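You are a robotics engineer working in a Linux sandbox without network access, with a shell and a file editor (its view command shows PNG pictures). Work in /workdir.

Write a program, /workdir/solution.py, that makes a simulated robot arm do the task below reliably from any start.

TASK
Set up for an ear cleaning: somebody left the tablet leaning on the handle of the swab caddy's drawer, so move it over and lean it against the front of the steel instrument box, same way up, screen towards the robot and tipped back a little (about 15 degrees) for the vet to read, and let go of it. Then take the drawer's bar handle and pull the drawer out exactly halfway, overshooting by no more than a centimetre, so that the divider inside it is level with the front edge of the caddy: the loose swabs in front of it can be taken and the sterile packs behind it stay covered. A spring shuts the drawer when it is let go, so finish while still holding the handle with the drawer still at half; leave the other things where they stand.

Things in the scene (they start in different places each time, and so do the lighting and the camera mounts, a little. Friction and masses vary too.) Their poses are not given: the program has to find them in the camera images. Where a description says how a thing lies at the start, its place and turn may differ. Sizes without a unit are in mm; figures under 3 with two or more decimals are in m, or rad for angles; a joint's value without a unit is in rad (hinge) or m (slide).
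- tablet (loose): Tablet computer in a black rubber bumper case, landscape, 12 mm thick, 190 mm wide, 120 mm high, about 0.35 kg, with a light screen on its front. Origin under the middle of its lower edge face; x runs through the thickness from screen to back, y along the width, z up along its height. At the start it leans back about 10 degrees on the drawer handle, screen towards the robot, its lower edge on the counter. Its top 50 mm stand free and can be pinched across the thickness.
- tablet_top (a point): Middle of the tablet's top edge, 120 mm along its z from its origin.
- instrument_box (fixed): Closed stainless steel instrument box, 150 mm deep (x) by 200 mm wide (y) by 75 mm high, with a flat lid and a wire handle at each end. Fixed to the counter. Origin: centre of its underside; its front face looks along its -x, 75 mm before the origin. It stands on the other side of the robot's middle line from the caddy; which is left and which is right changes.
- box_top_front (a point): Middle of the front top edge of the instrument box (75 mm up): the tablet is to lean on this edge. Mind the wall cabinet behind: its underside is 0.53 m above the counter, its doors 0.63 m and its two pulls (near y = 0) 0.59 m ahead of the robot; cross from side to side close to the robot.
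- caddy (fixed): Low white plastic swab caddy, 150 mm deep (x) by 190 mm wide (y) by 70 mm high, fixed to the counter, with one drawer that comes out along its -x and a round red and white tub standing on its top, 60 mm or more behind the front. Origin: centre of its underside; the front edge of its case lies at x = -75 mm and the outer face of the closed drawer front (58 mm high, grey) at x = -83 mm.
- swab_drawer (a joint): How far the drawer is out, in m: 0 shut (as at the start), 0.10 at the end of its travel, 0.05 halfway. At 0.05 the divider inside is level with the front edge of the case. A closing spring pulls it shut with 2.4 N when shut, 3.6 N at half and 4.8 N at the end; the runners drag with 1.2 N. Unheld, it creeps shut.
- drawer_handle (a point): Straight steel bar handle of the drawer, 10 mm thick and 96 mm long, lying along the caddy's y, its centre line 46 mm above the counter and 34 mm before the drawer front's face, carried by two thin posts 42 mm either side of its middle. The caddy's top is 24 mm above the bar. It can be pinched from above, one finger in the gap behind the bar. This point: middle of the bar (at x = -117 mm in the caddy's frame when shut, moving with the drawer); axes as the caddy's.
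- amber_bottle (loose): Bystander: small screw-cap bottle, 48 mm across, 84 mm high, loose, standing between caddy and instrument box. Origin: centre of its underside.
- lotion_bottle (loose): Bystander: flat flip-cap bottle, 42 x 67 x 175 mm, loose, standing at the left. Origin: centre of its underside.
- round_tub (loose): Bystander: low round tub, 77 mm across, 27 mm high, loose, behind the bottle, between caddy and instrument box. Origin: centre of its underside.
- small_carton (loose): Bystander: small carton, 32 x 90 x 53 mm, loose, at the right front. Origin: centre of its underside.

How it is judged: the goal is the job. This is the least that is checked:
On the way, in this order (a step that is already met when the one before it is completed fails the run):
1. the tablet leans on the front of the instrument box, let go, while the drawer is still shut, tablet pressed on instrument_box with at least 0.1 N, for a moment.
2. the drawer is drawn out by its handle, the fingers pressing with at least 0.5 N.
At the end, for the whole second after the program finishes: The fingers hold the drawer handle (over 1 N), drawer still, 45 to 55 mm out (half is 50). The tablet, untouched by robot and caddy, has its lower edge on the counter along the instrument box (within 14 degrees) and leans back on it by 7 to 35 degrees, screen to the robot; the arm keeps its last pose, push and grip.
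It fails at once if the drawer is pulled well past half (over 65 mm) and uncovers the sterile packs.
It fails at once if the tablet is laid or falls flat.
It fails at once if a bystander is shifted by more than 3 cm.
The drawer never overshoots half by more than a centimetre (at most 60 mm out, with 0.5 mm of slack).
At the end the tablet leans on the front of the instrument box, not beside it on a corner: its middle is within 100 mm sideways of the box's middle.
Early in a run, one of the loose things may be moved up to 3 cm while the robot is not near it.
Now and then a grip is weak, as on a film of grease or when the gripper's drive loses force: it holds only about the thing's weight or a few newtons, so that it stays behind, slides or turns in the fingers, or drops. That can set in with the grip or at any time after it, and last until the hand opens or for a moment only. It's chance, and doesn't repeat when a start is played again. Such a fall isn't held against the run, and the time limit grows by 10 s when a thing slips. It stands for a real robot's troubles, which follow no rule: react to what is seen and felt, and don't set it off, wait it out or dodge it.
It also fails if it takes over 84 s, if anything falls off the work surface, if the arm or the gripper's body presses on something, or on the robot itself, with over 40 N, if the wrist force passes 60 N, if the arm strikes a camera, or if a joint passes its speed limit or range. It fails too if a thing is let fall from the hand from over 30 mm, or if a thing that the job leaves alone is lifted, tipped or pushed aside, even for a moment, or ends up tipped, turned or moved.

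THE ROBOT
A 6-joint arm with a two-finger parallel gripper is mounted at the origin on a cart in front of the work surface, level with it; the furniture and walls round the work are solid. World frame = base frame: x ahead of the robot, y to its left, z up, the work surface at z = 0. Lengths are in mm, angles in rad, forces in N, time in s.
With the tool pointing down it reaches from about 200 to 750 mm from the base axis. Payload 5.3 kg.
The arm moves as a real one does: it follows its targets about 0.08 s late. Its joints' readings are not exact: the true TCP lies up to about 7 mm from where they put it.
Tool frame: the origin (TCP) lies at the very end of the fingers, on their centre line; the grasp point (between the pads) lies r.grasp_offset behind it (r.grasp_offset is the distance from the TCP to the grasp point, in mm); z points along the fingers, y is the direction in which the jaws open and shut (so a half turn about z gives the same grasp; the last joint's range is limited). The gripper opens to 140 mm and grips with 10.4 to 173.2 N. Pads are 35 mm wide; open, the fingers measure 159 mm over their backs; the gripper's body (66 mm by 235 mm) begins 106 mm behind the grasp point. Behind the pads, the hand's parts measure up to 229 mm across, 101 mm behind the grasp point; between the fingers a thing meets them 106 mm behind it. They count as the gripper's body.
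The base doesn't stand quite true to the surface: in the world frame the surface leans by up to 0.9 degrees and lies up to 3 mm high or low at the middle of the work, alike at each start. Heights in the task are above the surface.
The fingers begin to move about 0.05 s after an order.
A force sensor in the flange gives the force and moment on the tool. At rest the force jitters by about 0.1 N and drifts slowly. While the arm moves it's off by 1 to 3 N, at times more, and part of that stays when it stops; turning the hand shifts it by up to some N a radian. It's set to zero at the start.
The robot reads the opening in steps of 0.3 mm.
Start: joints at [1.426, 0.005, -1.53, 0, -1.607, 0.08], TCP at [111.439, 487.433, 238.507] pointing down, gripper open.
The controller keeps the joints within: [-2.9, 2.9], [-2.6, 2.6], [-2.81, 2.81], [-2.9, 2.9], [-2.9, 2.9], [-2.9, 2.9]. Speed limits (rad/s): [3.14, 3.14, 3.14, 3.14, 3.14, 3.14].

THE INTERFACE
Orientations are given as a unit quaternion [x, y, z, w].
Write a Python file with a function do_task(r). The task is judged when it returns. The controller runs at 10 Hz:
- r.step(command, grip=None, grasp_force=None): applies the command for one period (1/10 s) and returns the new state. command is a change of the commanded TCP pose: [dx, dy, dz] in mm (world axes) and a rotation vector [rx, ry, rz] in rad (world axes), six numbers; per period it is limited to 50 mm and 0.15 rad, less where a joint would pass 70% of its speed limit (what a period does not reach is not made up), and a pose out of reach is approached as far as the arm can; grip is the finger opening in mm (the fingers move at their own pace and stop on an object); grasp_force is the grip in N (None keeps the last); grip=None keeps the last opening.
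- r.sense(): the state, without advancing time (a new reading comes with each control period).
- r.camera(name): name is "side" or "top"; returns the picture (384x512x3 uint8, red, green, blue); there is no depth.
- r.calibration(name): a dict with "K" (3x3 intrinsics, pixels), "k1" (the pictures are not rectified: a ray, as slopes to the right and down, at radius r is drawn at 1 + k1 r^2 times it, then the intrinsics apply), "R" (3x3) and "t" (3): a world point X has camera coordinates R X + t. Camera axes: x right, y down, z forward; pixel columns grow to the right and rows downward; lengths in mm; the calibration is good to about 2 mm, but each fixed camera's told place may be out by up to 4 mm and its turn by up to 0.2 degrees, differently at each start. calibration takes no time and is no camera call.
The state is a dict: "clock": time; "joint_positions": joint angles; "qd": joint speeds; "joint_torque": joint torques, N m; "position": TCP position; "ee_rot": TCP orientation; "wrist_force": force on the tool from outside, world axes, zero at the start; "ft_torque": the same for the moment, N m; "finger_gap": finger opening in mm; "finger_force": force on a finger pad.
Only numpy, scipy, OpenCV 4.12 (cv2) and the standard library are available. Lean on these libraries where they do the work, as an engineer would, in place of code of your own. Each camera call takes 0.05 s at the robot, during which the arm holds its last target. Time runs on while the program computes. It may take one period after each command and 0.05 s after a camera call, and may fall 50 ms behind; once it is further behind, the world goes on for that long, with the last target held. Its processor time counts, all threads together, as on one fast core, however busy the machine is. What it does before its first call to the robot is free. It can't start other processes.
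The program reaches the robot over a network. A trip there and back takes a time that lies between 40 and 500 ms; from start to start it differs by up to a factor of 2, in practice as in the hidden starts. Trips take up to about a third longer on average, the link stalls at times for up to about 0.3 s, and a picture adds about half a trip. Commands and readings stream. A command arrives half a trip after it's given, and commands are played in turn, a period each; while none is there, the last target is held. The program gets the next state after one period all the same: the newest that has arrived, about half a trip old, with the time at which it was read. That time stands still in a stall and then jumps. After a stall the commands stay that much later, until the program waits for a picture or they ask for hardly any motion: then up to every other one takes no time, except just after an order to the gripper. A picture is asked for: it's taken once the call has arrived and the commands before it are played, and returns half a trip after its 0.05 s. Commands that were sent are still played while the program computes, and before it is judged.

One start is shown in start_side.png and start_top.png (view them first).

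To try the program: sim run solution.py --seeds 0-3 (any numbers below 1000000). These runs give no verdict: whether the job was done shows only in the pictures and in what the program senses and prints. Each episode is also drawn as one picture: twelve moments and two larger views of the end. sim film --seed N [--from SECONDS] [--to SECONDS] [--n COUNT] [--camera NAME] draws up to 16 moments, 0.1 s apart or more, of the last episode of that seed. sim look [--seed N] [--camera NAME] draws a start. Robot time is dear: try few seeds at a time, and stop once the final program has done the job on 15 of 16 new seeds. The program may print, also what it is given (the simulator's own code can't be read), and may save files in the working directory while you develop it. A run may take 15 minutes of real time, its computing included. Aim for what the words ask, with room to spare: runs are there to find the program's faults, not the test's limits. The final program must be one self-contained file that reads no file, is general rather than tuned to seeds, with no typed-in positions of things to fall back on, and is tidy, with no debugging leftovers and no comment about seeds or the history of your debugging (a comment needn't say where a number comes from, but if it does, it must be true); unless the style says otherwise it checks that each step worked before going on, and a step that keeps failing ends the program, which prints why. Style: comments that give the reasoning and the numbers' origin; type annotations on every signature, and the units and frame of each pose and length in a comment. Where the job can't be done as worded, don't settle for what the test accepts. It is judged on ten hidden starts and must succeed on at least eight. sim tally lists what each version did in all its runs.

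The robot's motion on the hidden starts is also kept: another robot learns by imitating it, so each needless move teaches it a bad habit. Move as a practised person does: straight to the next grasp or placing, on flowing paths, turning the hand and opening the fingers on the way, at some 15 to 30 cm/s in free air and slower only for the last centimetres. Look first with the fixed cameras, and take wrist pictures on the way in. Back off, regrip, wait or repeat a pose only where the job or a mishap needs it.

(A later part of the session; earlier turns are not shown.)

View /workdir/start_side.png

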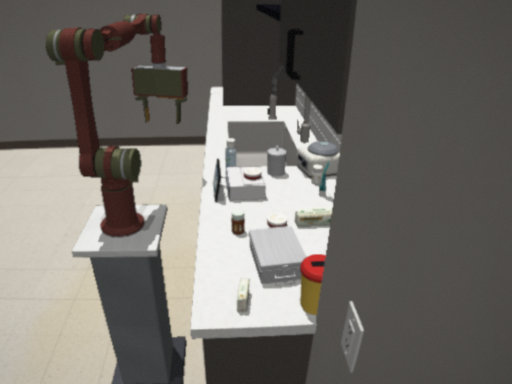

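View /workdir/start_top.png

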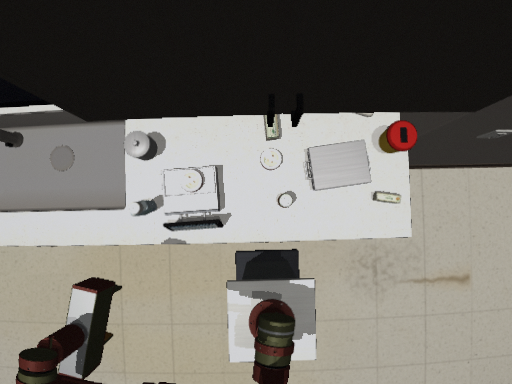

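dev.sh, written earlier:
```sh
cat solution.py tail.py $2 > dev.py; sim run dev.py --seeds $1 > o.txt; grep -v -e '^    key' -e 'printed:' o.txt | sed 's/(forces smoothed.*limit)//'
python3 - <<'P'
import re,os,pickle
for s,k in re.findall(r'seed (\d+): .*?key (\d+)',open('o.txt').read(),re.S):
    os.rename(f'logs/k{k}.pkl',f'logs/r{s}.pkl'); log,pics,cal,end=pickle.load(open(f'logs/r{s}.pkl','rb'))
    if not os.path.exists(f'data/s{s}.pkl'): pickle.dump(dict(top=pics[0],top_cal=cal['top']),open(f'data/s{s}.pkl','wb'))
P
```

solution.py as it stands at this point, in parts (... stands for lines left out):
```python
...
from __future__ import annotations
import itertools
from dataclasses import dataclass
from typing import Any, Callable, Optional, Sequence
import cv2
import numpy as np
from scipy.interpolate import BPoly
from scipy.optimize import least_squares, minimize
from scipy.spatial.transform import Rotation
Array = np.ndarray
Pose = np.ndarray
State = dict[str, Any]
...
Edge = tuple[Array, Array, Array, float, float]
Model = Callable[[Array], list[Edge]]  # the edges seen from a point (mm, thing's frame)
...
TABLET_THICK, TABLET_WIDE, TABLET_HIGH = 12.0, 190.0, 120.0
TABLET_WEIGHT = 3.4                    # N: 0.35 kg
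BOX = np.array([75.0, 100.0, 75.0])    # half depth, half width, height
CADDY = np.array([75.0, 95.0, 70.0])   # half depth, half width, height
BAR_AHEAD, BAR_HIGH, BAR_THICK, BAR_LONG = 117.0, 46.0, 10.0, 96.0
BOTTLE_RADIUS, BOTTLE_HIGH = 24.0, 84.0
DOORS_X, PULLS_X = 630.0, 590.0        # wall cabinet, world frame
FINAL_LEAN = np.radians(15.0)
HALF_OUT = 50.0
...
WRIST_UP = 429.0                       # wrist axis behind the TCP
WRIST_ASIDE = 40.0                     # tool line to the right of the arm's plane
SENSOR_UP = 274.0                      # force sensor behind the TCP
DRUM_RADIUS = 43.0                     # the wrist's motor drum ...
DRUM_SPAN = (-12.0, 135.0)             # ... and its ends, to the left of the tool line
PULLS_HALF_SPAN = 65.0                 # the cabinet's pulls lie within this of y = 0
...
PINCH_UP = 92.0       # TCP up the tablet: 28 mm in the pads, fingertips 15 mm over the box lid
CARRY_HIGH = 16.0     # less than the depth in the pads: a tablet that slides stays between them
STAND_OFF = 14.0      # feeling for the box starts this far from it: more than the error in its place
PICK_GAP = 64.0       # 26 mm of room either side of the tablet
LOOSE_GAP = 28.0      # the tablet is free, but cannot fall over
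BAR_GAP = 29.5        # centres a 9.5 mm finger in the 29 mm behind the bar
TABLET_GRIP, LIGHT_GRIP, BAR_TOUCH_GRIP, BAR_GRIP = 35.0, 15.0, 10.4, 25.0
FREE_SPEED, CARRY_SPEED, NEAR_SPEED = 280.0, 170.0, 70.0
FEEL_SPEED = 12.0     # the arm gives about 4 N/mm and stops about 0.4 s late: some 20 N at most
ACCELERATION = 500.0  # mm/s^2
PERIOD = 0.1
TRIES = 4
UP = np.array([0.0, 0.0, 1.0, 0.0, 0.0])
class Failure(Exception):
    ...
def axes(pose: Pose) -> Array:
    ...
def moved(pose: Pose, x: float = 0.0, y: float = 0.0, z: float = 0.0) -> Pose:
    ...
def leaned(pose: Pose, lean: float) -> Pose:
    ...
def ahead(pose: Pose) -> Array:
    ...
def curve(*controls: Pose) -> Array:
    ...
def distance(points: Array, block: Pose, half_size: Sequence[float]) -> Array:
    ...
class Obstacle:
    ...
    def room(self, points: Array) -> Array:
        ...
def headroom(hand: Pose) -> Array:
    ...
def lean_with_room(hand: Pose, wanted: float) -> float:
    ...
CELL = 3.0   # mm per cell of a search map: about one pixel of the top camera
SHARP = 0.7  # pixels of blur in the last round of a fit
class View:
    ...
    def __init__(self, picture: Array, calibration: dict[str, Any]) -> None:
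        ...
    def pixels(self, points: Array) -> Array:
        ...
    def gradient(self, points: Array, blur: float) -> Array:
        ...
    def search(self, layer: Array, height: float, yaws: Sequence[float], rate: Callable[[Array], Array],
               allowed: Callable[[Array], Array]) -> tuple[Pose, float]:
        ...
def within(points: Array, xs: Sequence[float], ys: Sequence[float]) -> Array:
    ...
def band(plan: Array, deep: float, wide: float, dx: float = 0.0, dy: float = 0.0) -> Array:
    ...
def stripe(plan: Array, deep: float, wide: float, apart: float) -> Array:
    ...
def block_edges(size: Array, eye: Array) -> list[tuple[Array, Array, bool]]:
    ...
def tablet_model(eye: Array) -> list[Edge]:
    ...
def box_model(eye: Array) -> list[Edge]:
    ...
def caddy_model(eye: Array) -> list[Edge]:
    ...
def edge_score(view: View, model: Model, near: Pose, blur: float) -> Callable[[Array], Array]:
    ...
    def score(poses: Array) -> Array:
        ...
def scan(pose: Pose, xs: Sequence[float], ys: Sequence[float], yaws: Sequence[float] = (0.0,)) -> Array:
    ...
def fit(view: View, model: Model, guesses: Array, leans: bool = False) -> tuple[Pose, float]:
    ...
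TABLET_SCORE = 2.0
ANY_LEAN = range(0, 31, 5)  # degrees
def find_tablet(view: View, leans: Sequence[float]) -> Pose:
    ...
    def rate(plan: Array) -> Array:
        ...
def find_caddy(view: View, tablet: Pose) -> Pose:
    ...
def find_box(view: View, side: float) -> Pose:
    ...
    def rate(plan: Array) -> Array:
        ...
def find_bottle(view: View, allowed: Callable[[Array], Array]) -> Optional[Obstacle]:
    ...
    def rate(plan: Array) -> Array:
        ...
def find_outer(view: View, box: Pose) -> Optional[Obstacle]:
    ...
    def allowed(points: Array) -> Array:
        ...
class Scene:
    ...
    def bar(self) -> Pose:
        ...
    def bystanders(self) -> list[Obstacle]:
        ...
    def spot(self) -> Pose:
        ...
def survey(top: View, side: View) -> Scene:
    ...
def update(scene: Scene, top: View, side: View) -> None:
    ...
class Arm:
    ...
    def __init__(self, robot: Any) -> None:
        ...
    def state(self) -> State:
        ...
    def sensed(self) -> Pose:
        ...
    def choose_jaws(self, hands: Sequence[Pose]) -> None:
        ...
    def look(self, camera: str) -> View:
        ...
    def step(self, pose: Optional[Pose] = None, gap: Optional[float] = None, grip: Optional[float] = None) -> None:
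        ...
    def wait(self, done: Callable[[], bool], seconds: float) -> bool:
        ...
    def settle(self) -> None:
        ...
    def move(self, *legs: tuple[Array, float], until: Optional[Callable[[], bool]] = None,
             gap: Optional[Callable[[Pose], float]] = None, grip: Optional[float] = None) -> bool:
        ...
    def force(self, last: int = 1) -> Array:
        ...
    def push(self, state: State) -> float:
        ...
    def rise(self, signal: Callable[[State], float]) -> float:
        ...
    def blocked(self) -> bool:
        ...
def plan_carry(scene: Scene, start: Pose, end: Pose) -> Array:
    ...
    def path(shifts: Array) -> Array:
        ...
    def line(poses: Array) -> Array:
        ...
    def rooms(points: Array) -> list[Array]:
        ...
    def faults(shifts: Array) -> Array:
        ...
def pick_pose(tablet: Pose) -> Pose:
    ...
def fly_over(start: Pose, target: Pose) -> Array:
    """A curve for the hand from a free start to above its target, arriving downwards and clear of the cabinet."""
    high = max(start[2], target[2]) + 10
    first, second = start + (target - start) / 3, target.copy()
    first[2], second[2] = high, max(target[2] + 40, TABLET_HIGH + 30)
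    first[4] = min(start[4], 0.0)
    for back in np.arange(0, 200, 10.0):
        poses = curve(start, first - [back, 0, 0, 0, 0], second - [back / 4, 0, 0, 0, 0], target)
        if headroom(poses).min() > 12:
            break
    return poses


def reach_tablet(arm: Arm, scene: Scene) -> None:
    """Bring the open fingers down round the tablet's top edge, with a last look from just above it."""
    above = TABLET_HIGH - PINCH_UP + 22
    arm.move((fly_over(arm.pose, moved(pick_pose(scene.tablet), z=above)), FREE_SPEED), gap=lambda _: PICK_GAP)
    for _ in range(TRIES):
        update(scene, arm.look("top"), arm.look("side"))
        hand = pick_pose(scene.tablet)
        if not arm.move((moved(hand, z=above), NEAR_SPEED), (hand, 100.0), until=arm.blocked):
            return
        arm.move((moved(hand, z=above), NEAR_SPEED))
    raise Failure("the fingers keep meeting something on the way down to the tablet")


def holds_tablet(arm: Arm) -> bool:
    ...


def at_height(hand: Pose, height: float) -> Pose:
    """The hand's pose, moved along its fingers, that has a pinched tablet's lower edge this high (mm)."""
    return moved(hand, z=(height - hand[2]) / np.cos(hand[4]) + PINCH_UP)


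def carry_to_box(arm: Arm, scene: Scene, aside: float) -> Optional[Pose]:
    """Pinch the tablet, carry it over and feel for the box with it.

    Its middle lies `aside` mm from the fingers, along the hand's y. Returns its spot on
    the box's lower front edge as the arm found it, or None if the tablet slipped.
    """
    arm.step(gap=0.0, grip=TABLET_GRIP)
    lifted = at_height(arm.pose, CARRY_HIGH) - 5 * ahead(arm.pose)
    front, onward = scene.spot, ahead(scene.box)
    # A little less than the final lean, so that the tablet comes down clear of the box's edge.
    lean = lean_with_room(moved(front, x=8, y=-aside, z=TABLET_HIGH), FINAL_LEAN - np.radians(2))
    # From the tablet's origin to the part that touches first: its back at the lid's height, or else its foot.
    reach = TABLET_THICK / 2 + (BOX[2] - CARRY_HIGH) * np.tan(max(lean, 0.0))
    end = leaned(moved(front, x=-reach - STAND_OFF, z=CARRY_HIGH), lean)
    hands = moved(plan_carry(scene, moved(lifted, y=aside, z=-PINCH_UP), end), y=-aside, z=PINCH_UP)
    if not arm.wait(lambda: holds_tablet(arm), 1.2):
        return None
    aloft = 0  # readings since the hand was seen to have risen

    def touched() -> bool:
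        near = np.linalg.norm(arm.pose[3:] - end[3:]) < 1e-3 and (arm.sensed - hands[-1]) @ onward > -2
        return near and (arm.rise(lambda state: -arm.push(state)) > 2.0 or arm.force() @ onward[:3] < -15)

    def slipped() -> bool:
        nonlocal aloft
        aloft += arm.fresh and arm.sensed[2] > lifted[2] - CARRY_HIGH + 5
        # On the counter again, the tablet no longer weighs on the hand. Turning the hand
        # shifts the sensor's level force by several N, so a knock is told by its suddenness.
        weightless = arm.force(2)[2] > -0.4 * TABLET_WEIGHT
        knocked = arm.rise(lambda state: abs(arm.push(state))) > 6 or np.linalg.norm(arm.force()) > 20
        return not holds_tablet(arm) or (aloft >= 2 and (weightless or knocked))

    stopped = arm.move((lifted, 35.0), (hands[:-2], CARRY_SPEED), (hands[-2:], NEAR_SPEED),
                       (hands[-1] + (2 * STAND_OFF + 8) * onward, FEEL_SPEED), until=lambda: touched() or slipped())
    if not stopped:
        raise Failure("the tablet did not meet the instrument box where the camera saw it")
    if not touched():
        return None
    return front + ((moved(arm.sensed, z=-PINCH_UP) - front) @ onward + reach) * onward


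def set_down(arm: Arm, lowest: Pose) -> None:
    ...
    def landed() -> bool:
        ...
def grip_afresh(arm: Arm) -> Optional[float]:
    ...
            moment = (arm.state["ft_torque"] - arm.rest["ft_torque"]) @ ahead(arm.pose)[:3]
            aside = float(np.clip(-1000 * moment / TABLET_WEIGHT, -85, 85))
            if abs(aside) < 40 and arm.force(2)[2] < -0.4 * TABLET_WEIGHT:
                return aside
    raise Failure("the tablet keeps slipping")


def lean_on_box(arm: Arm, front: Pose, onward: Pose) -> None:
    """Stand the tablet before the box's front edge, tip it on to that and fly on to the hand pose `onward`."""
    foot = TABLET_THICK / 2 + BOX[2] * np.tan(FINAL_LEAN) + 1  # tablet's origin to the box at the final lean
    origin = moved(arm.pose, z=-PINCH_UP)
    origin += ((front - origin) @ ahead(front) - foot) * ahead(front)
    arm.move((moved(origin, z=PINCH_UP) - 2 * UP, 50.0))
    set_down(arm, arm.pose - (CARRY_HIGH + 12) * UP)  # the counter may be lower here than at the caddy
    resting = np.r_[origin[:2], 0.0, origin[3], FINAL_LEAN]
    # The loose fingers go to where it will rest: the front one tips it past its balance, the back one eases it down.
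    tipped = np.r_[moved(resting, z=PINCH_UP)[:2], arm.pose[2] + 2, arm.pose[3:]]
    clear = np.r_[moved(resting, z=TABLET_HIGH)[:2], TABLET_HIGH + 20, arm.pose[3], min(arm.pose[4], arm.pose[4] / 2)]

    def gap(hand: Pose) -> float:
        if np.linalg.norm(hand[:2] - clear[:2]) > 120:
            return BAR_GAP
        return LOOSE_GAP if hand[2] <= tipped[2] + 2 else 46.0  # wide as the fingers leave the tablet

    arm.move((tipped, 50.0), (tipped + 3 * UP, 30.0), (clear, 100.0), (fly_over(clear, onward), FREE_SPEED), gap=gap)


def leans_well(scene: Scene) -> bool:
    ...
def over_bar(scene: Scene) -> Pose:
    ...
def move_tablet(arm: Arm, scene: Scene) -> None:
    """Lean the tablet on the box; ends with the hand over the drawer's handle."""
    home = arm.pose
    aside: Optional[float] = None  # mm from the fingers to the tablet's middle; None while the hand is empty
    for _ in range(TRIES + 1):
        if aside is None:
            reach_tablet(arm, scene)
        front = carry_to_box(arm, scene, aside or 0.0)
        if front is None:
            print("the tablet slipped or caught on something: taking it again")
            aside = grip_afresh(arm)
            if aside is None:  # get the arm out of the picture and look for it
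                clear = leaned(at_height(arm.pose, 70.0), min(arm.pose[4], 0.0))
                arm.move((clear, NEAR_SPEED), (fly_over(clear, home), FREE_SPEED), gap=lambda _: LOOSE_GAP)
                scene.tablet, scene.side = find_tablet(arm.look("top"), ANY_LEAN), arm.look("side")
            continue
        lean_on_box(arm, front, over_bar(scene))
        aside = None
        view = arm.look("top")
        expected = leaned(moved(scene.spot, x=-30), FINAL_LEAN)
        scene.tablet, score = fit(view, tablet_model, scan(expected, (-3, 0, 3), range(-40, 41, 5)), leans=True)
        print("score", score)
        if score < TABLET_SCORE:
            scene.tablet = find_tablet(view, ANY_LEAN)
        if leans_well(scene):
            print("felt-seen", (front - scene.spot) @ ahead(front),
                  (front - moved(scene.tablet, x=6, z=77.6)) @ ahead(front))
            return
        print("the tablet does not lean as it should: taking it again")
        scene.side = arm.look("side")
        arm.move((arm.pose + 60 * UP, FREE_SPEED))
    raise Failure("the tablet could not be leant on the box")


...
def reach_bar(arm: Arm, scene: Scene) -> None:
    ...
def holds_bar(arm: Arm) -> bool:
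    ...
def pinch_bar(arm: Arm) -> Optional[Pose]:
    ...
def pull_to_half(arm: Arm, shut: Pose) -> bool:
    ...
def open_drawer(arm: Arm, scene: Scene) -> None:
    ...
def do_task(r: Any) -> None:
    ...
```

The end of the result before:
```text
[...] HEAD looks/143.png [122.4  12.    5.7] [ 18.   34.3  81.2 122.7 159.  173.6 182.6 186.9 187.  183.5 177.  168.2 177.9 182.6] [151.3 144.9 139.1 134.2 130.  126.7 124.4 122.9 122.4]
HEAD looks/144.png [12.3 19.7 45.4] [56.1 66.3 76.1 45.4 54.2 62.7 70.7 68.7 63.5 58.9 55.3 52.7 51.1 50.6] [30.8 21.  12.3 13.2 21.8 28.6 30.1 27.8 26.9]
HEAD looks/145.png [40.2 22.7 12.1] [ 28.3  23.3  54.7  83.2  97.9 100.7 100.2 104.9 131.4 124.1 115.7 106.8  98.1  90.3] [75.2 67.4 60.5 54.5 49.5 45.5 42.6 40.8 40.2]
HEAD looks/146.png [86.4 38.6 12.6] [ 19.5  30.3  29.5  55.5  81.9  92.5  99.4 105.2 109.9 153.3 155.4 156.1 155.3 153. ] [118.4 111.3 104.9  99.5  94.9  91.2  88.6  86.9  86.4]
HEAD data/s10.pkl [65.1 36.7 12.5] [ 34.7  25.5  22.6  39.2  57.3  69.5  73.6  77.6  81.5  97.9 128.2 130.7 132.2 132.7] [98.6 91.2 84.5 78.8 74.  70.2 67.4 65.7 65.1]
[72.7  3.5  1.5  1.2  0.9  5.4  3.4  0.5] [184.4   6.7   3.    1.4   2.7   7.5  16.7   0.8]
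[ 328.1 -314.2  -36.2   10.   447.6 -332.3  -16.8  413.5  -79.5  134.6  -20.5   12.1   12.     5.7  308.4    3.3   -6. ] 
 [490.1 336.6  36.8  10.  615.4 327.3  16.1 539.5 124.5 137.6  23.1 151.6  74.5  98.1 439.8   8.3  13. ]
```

```bash
cd /workdir; python3 - <<'E'
s=open('solution.py').read()
a=s.index('    high = max(start[2]'); b=s.index('def reach_tablet')
s=s[:a]+'''    second = np.r_[target[:2], max(target[2] + 40, TABLET_HIGH + 30), target[3:]]
    for back in np.arange(0, 101, 10.0):  # mm the curve is drawn towards the robot
        first = start + (target - start) * (1 - back / 100) / 3
        first[2], first[4] = max(start[2], target[2]) + 10, min(start[4], 0.0)
        poses = curve(start, first - [back, 0, 0, 0, 0], second - [back / 3, 0, 0, 0, back / 1000], target)
        if headroom(poses).min() > 12:
            break
    return poses


'''+s[b:]
open('solution.py','w').write(s)
E
python3 t3.py | grep -v -e 'spot ' | cut -c1-60,200- | tail -12;  python3 t3.py | tail -2; for s in 134 141 155 146 129; do bash dev.sh $s; done
```

```text
HEAD looks/122.png [81.6 19.5 13.4] [ 22.7  21.7  25.9  49.9
HEAD looks/125.png [29.1 22.4 12.4] [ 21.3  21.3  18.6  37.1
HEAD looks/129.png [12.1 17.6 56. ] [80.7 56.  66.5 75.8 84.
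HEAD looks/131.png [98.  18.4 12.1] [ 18.2  24.1  47.5  72.3
HEAD looks/132.png [12. 12. 28.] [39.7 48.8 58.3 28.  37.8 4
HEAD looks/143.png [122.4  12.   10.4] [ 18.   10.4  29.8  5
HEAD looks/144.png [13.3 19.7 45.4] [56.1 66.3 76.1 45.4 54.
HEAD data/s10.pkl [65.1 36.7 12.5] [ 34.7  25.5  22.6  39.2 
[72.7  3.5  1.5  1.2  0.9  5.4  3.4  0.4] [184.4   6.7   3. 
[ 328.1 -314.2  -36.2   10.   447.6 -332.3  -16.8  413.5  -7
 [490.1 336.6  36.8  10.  615.4 327.3  16.1 539.5 124.5 137.
[ 328.1 -314.2  -36.2   10.   447.6 -332.3  -16.8  413.5  -79.5  134.6  -20.5   12.    12.    10.4  308.4    3.3   -6. ] 
 [490.1 336.6  36.8  10.  615.4 327.3  16.1 539.5 124.5 137.6  23.1 151.6  74.5  98.1 439.8   8.3  13. ]
seed 134: ran (26.76 s, 0.17 s of it while the program computed)
  peaks : {'wrist_N': 25.71, 'joint_speed': 0.35}
    stayed 0.9477921524613645 [0.82352216 8.4871587 ]
    score 5.724951459013897
    tablet: leans 13.2 deg, turned -0.2 deg, -3.2 mm off the box's edge, 3 mm off its spot
    felt-seen 4.6966813674792425 0.9091802324803187
    bar felt-seen -3.2076436759522142
    drawer: held 49.8 mm out against 4.6 N
seed 134 drawn, picture: /workdir/pics/film_22_134.png
1 run
seed 141: ran (29.52 s, 0.13 s of it while the program computed)
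  peaks : {'wrist_N': 27.93, 'joint_speed': 0.35}
    stayed 0.9822881055926579 [ 8.11129168 -4.62674681]
    score 5.909949051436557
    tablet: leans 14.5 deg, turned -0.4 deg, 4.1 mm off the box's edge, 2 mm off its spot
    felt-seen 0.03560010201983271 3.504911632342813
    bar felt-seen -1.8618597585573
    drawer: held 50.1 mm out against 4.5 N
seed 141 drawn, picture: /workdir/pics/film_23_141.png
1 run
seed 155: ran (25.62 s, 0.26 s of it while the program computed)
  peaks : {'wrist_N': 29.97, 'joint_speed': 0.28}
    stayed 0.9862916891141245 [0.17284301 6.73405033]
    score 5.567576727170623
    tablet: leans 14.7 deg, turned 0.2 deg, 6.7 mm off the box's edge, -3 mm off its spot
    felt-seen -9.716190115032274 -3.67737434202529
    bar felt-seen -5.452222865370697
    drawer: held 49.8 mm out against 4.4 N
seed 155 drawn, picture: /workdir/pics/film_24_155.png
1 run
seed 146: ran (24.87 s, 0.24 s of it while the program computed)
  peaks : {'wrist_N': 25.8, 'joint_speed': 0.27}
    stayed 1.0208400447133508 [ 0.42815322 -1.63719267]
    score 4.929565268092685
    tablet: leans 15.1 deg, turned 0.2 deg, 4.1 mm off the box's edge, -2 mm off its spot
    felt-seen -6.5716466628450005 -3.184703593479051
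    bar felt-seen 2.108630094578168
    drawer: held 48.7 mm out against 4.4 N
seed 146 drawn, picture: /workdir/pics/film_25_146.png
1 run
seed 129: ran (26.27 s, 0.19 s of it while the program computed)
  peaks : {'wrist_N': 22.05, 'joint_speed': 0.3}
    stayed 1.0136898780581574 [-2.21361385 -5.0152138 ]
    score 6.6469813452826605
    tablet: leans 15.4 deg, turned 0.2 deg, 4.5 mm off the box's edge, 2 mm off its spot
    felt-seen -1.0977249527795043 2.755561263637975
    bar felt-seen -3.2265906302574567
    drawer: held 49.9 mm out against 4.7 N
seed 129 drawn, picture: /workdir/pics/film_26_129.png
1 run
```

View /workdir/pics/film_24_155.png

View /workdir/pics/film_22_134.png

```bash
cd /workdir; sim tally; cat > st.py <<'E'
import pickle,glob,numpy as np,cv2
from solution import *
np.set_printoptions(precision=1,suppress=True,linewidth=200)
for f in sorted(glob.glob('logs/r*.pkl')):
    log,pics,cal,end=pickle.load(open(f,'rb'))
    if len(pics)<5: continue
    tags=[l[0] for l in log]; i0=tags.index('carry_to_box'); i1=tags.index('lean_on_box') if 'lean_on_box' in tags else 0
    z0=np.mean([l[3]['wrist_force'][2] for l in log[i0:i0+2]])
    F=np.array([l[3]['wrist_force'][2] for l in log[i0+12:i1-3]])-z0; F2=(F[1:]+F[:-1])/2
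    sd=[l for l in log if l[0]=='set_down']
    pk={}
    for l in log: pk[l[0][:7]]=max(pk.get(l[0][:7],0),round(np.linalg.norm(l[3]['wrist_force'])))
    # offline test of the moved-tablet check: pretend the tablet stood 25 mm elsewhere at first
    t0,s0,t1,s1=[View(p,cal[c]) for p,c in zip(pics,('top','side','top','side'))]
    sc=survey(t0,s0); b0=sc.bottle.pose.copy(); o0=sc.outer and sc.outer.pose.copy()
    import io,contextlib
    with contextlib.redirect_stdout(io.StringIO()): update(sc,t1,s1)
    before,fs=fit(s0,tablet_model,scan(sc.tablet,range(-9,10,3),range(-12,13,6))); res=[]
    for d in(-25,25):
        w=moved(before,y=d); st=edge_score(s1,tablet_model,w,.7)(w); now,s=fit(s1,tablet_model,scan(w,range(-32,33,4),range(-32,33,4))); res+=[st/fs,s/fs,np.linalg.norm((now-before)[:2])]
    print(f[6:-4],'Fz %.1f max %.1f'%(np.median(F),F2.max()),'touch z %.1f'%sd[-1][3]['position'][2],'y %.0f'%sd[-1][1][1],pk,(sc.bottle.pose-b0)[:2],o0 is not None and (sc.outer.pose-o0)[:2],np.array(res))
E
python3 st.py
```

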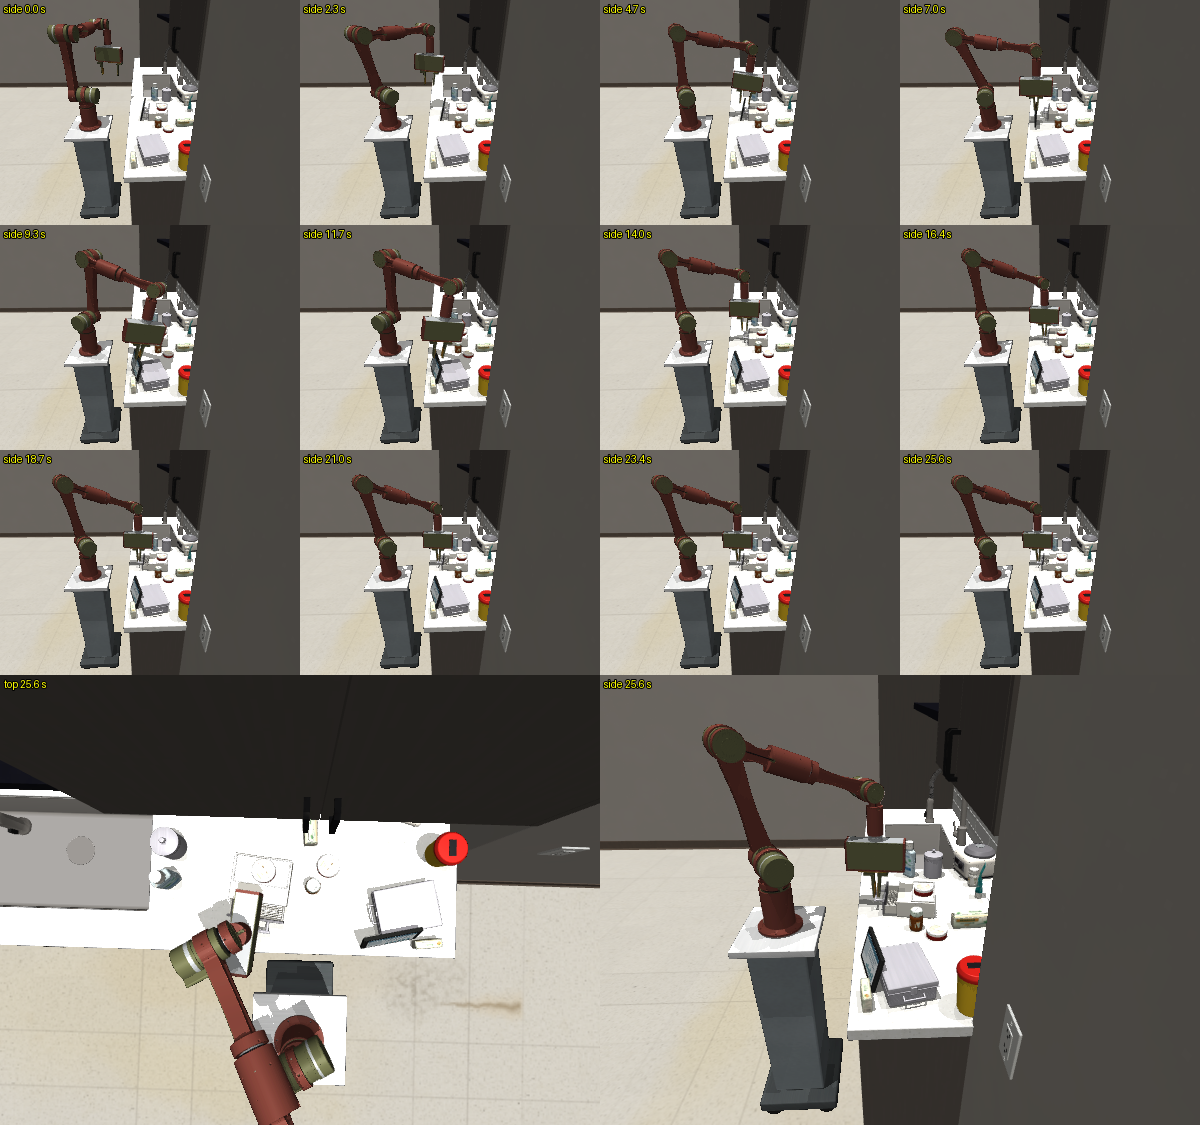

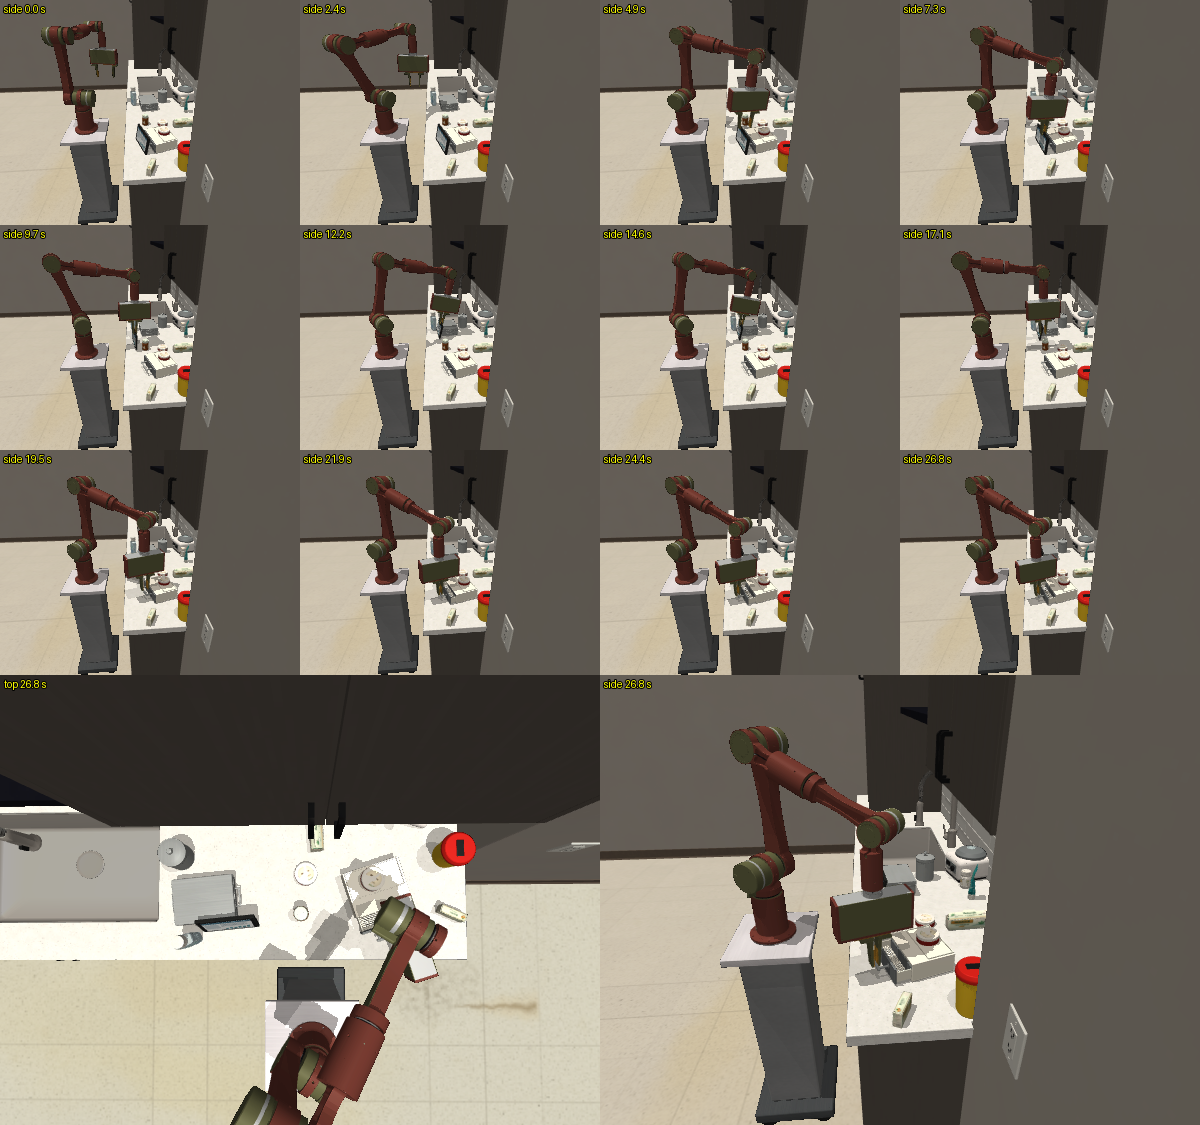

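```text
version 1, grab.py: 2 runs, on seeds 0-1; peak wrist force 0 N, highest fall 0 mm, largest shift of a thing to be left alone 0 mm
version 2, grab.py: 10 runs, on seeds 2-11; peak wrist force 0 N, highest fall 0 mm, largest shift of a thing to be left alone 0 mm
version 3, exp.py: 1 runs, on seeds 0; peak wrist force 40 N, highest fall 2 mm, largest shift of a thing to be left alone 0 mm
version 4, dev.py: 2 runs, on seeds 1,8; peak wrist force 29 N, highest fall 0 mm, largest shift of a thing to be left alone 0 mm
version 5, dev.py: 4 runs, on seeds 1-4; peak wrist force 36 N, highest fall 0 mm, largest shift of a thing to be left alone 0 mm
version 6, dev.py: 1 runs, on seeds 5; peak wrist force 28 N, highest fall 9 mm, largest shift of a thing to be left alone 0 mm
version 7, dev.py: 1 runs, on seeds 6; peak wrist force 21 N, highest fall 0 mm, largest shift of a thing to be left alone 0 mm
version 8, dev.py: 5 runs, on seeds 129,134,141,146,155; peak wrist force 30 N, highest fall 0 mm, largest shift of a thing to be left alone 4 mm
The program as it stands hasn't run.
1 Fz -3.6 max 8.4 touch z 91.5 y 217 {'reach_t': 11, 'carry_t': 16, 'set_dow': 35, 'lean_on': 11, 'move_ta': 13, 'reach_b': 11, 'pinch_b': 16, 'pull_to': 36, 'end': 20} [-3.  0.] [0. 0.] [0.5 0.9 0.4 0.4 0.9 0.4]
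129 Fz -2.9 max -2.0 touch z 93.8 y 150 {'reach_t': 3, 'carry_t': 5, 'lean_on': 19, 'set_dow': 18, 'reach_b': 2, 'pinch_b': 6, 'pull_to': 23, 'end': 20} [0. 0.] [0. 0.] [0.9 1.  1.2 0.9 1.  1.4]
134 Fz -3.3 max -1.5 touch z 90.7 y 264 {'reach_t': 4, 'carry_t': 5, 'lean_on': 20, 'set_dow': 21, 'reach_b': 3, 'pinch_b': 15, 'pull_to': 26, 'end': 25} [-1.5 -1.5] [0. 0.] [0.5 1.  2.7 0.4 1.  2.9]
141 Fz -3.7 max -2.4 touch z 92.6 y 246 {'reach_t': 3, 'carry_t': 9, 'lean_on': 14, 'set_dow': 20, 'reach_b': 1, 'pinch_b': 5, 'pull_to': 28, 'end': 26} [1.5 1.5] [ 0. -3.] [0.9 1.  0.3 0.9 1.  0.3]
146 Fz -3.7 max -2.7 touch z 91.8 y -256 {'reach_t': 3, 'carry_t': 5, 'lean_on': 26, 'set_dow': 26, 'reach_b': 2, 'pinch_b': 5, 'pull_to': 26, 'end': 22} [0. 0.] [ 1.3 -0.9] [0.9 1.  1.  0.9 1.  2.1]
155 Fz -2.8 max -1.5 touch z 96.7 y -282 {'reach_t': 3, 'carry_t': 11, 'lean_on': 12, 'set_dow': 4, 'reach_b': 1, 'pinch_b': 10, 'pull_to': 30, 'end': 13} [0. 0.] [0. 0.] [0.9 1.  1.2 0.9 1.  0.7]
2 Fz -2.6 max 11.7 touch z 92.0 y -145 {'reach_t': 3, 'carry_t': 10, 'set_dow': 36, 'lean_on': 36, 'move_ta': 5, 'reach_b': 2, 'pinch_b': 29, 'pull_to': 32, 'end': 11} [0. 0.] [0. 3.] [0.9 1.  6.6 0.9 1.  7. ]
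3 Fz -4.4 max 3.5 touch z 91.7 y 285 {'reach_t': 3, 'carry_t': 7, 'set_dow': 28, 'lean_on': 4, 'move_ta': 4, 'reach_b': 1, 'pinch_b': 31, 'pull_to': 29, 'end': 8} [0. 0.] [ 0. -3.] [0.6 0.9 5.9 0.5 0.9 4.8]
4 Fz -3.3 max 5.4 touch z 91.4 y -155 {'reach_t': 3, 'carry_t': 6, 'set_dow': 28, 'lean_on': 30, 'move_ta': 3, 'reach_b': 2, 'pinch_b': 4, 'pull_to': 19, 'end': 15} [0. 0.] [-0.5  3. ] [0.9 1.  0.5 0.9 1.  1.1]
5 Fz -3.1 max 3.7 touch z 97.1 y 266 {'reach_t': 4, 'carry_t': 7, 'grip_af': 7, 'set_dow': 4, 'lean_on': 9, 'reach_b': 3, 'pinch_b': 28, 'pull_to': 29, 'open_dr': 6, 'end': 22} [0. 0.] [0. 0.] [0.7 1.  3.4 0.4 1.  3.6]
6 Fz -3.6 max 4.8 touch z 91.0 y -174 {'reach_t': 4, 'carry_t': 6, 'grip_af': 7, 'set_dow': 21, 'lean_on': 21, 'reach_b': 3, 'pinch_b': 3, 'pull_to': 20, 'end': 16} [0. 0.] [0. 0.] [0.9 1.  0.3 0.9 1.  0.6]
```

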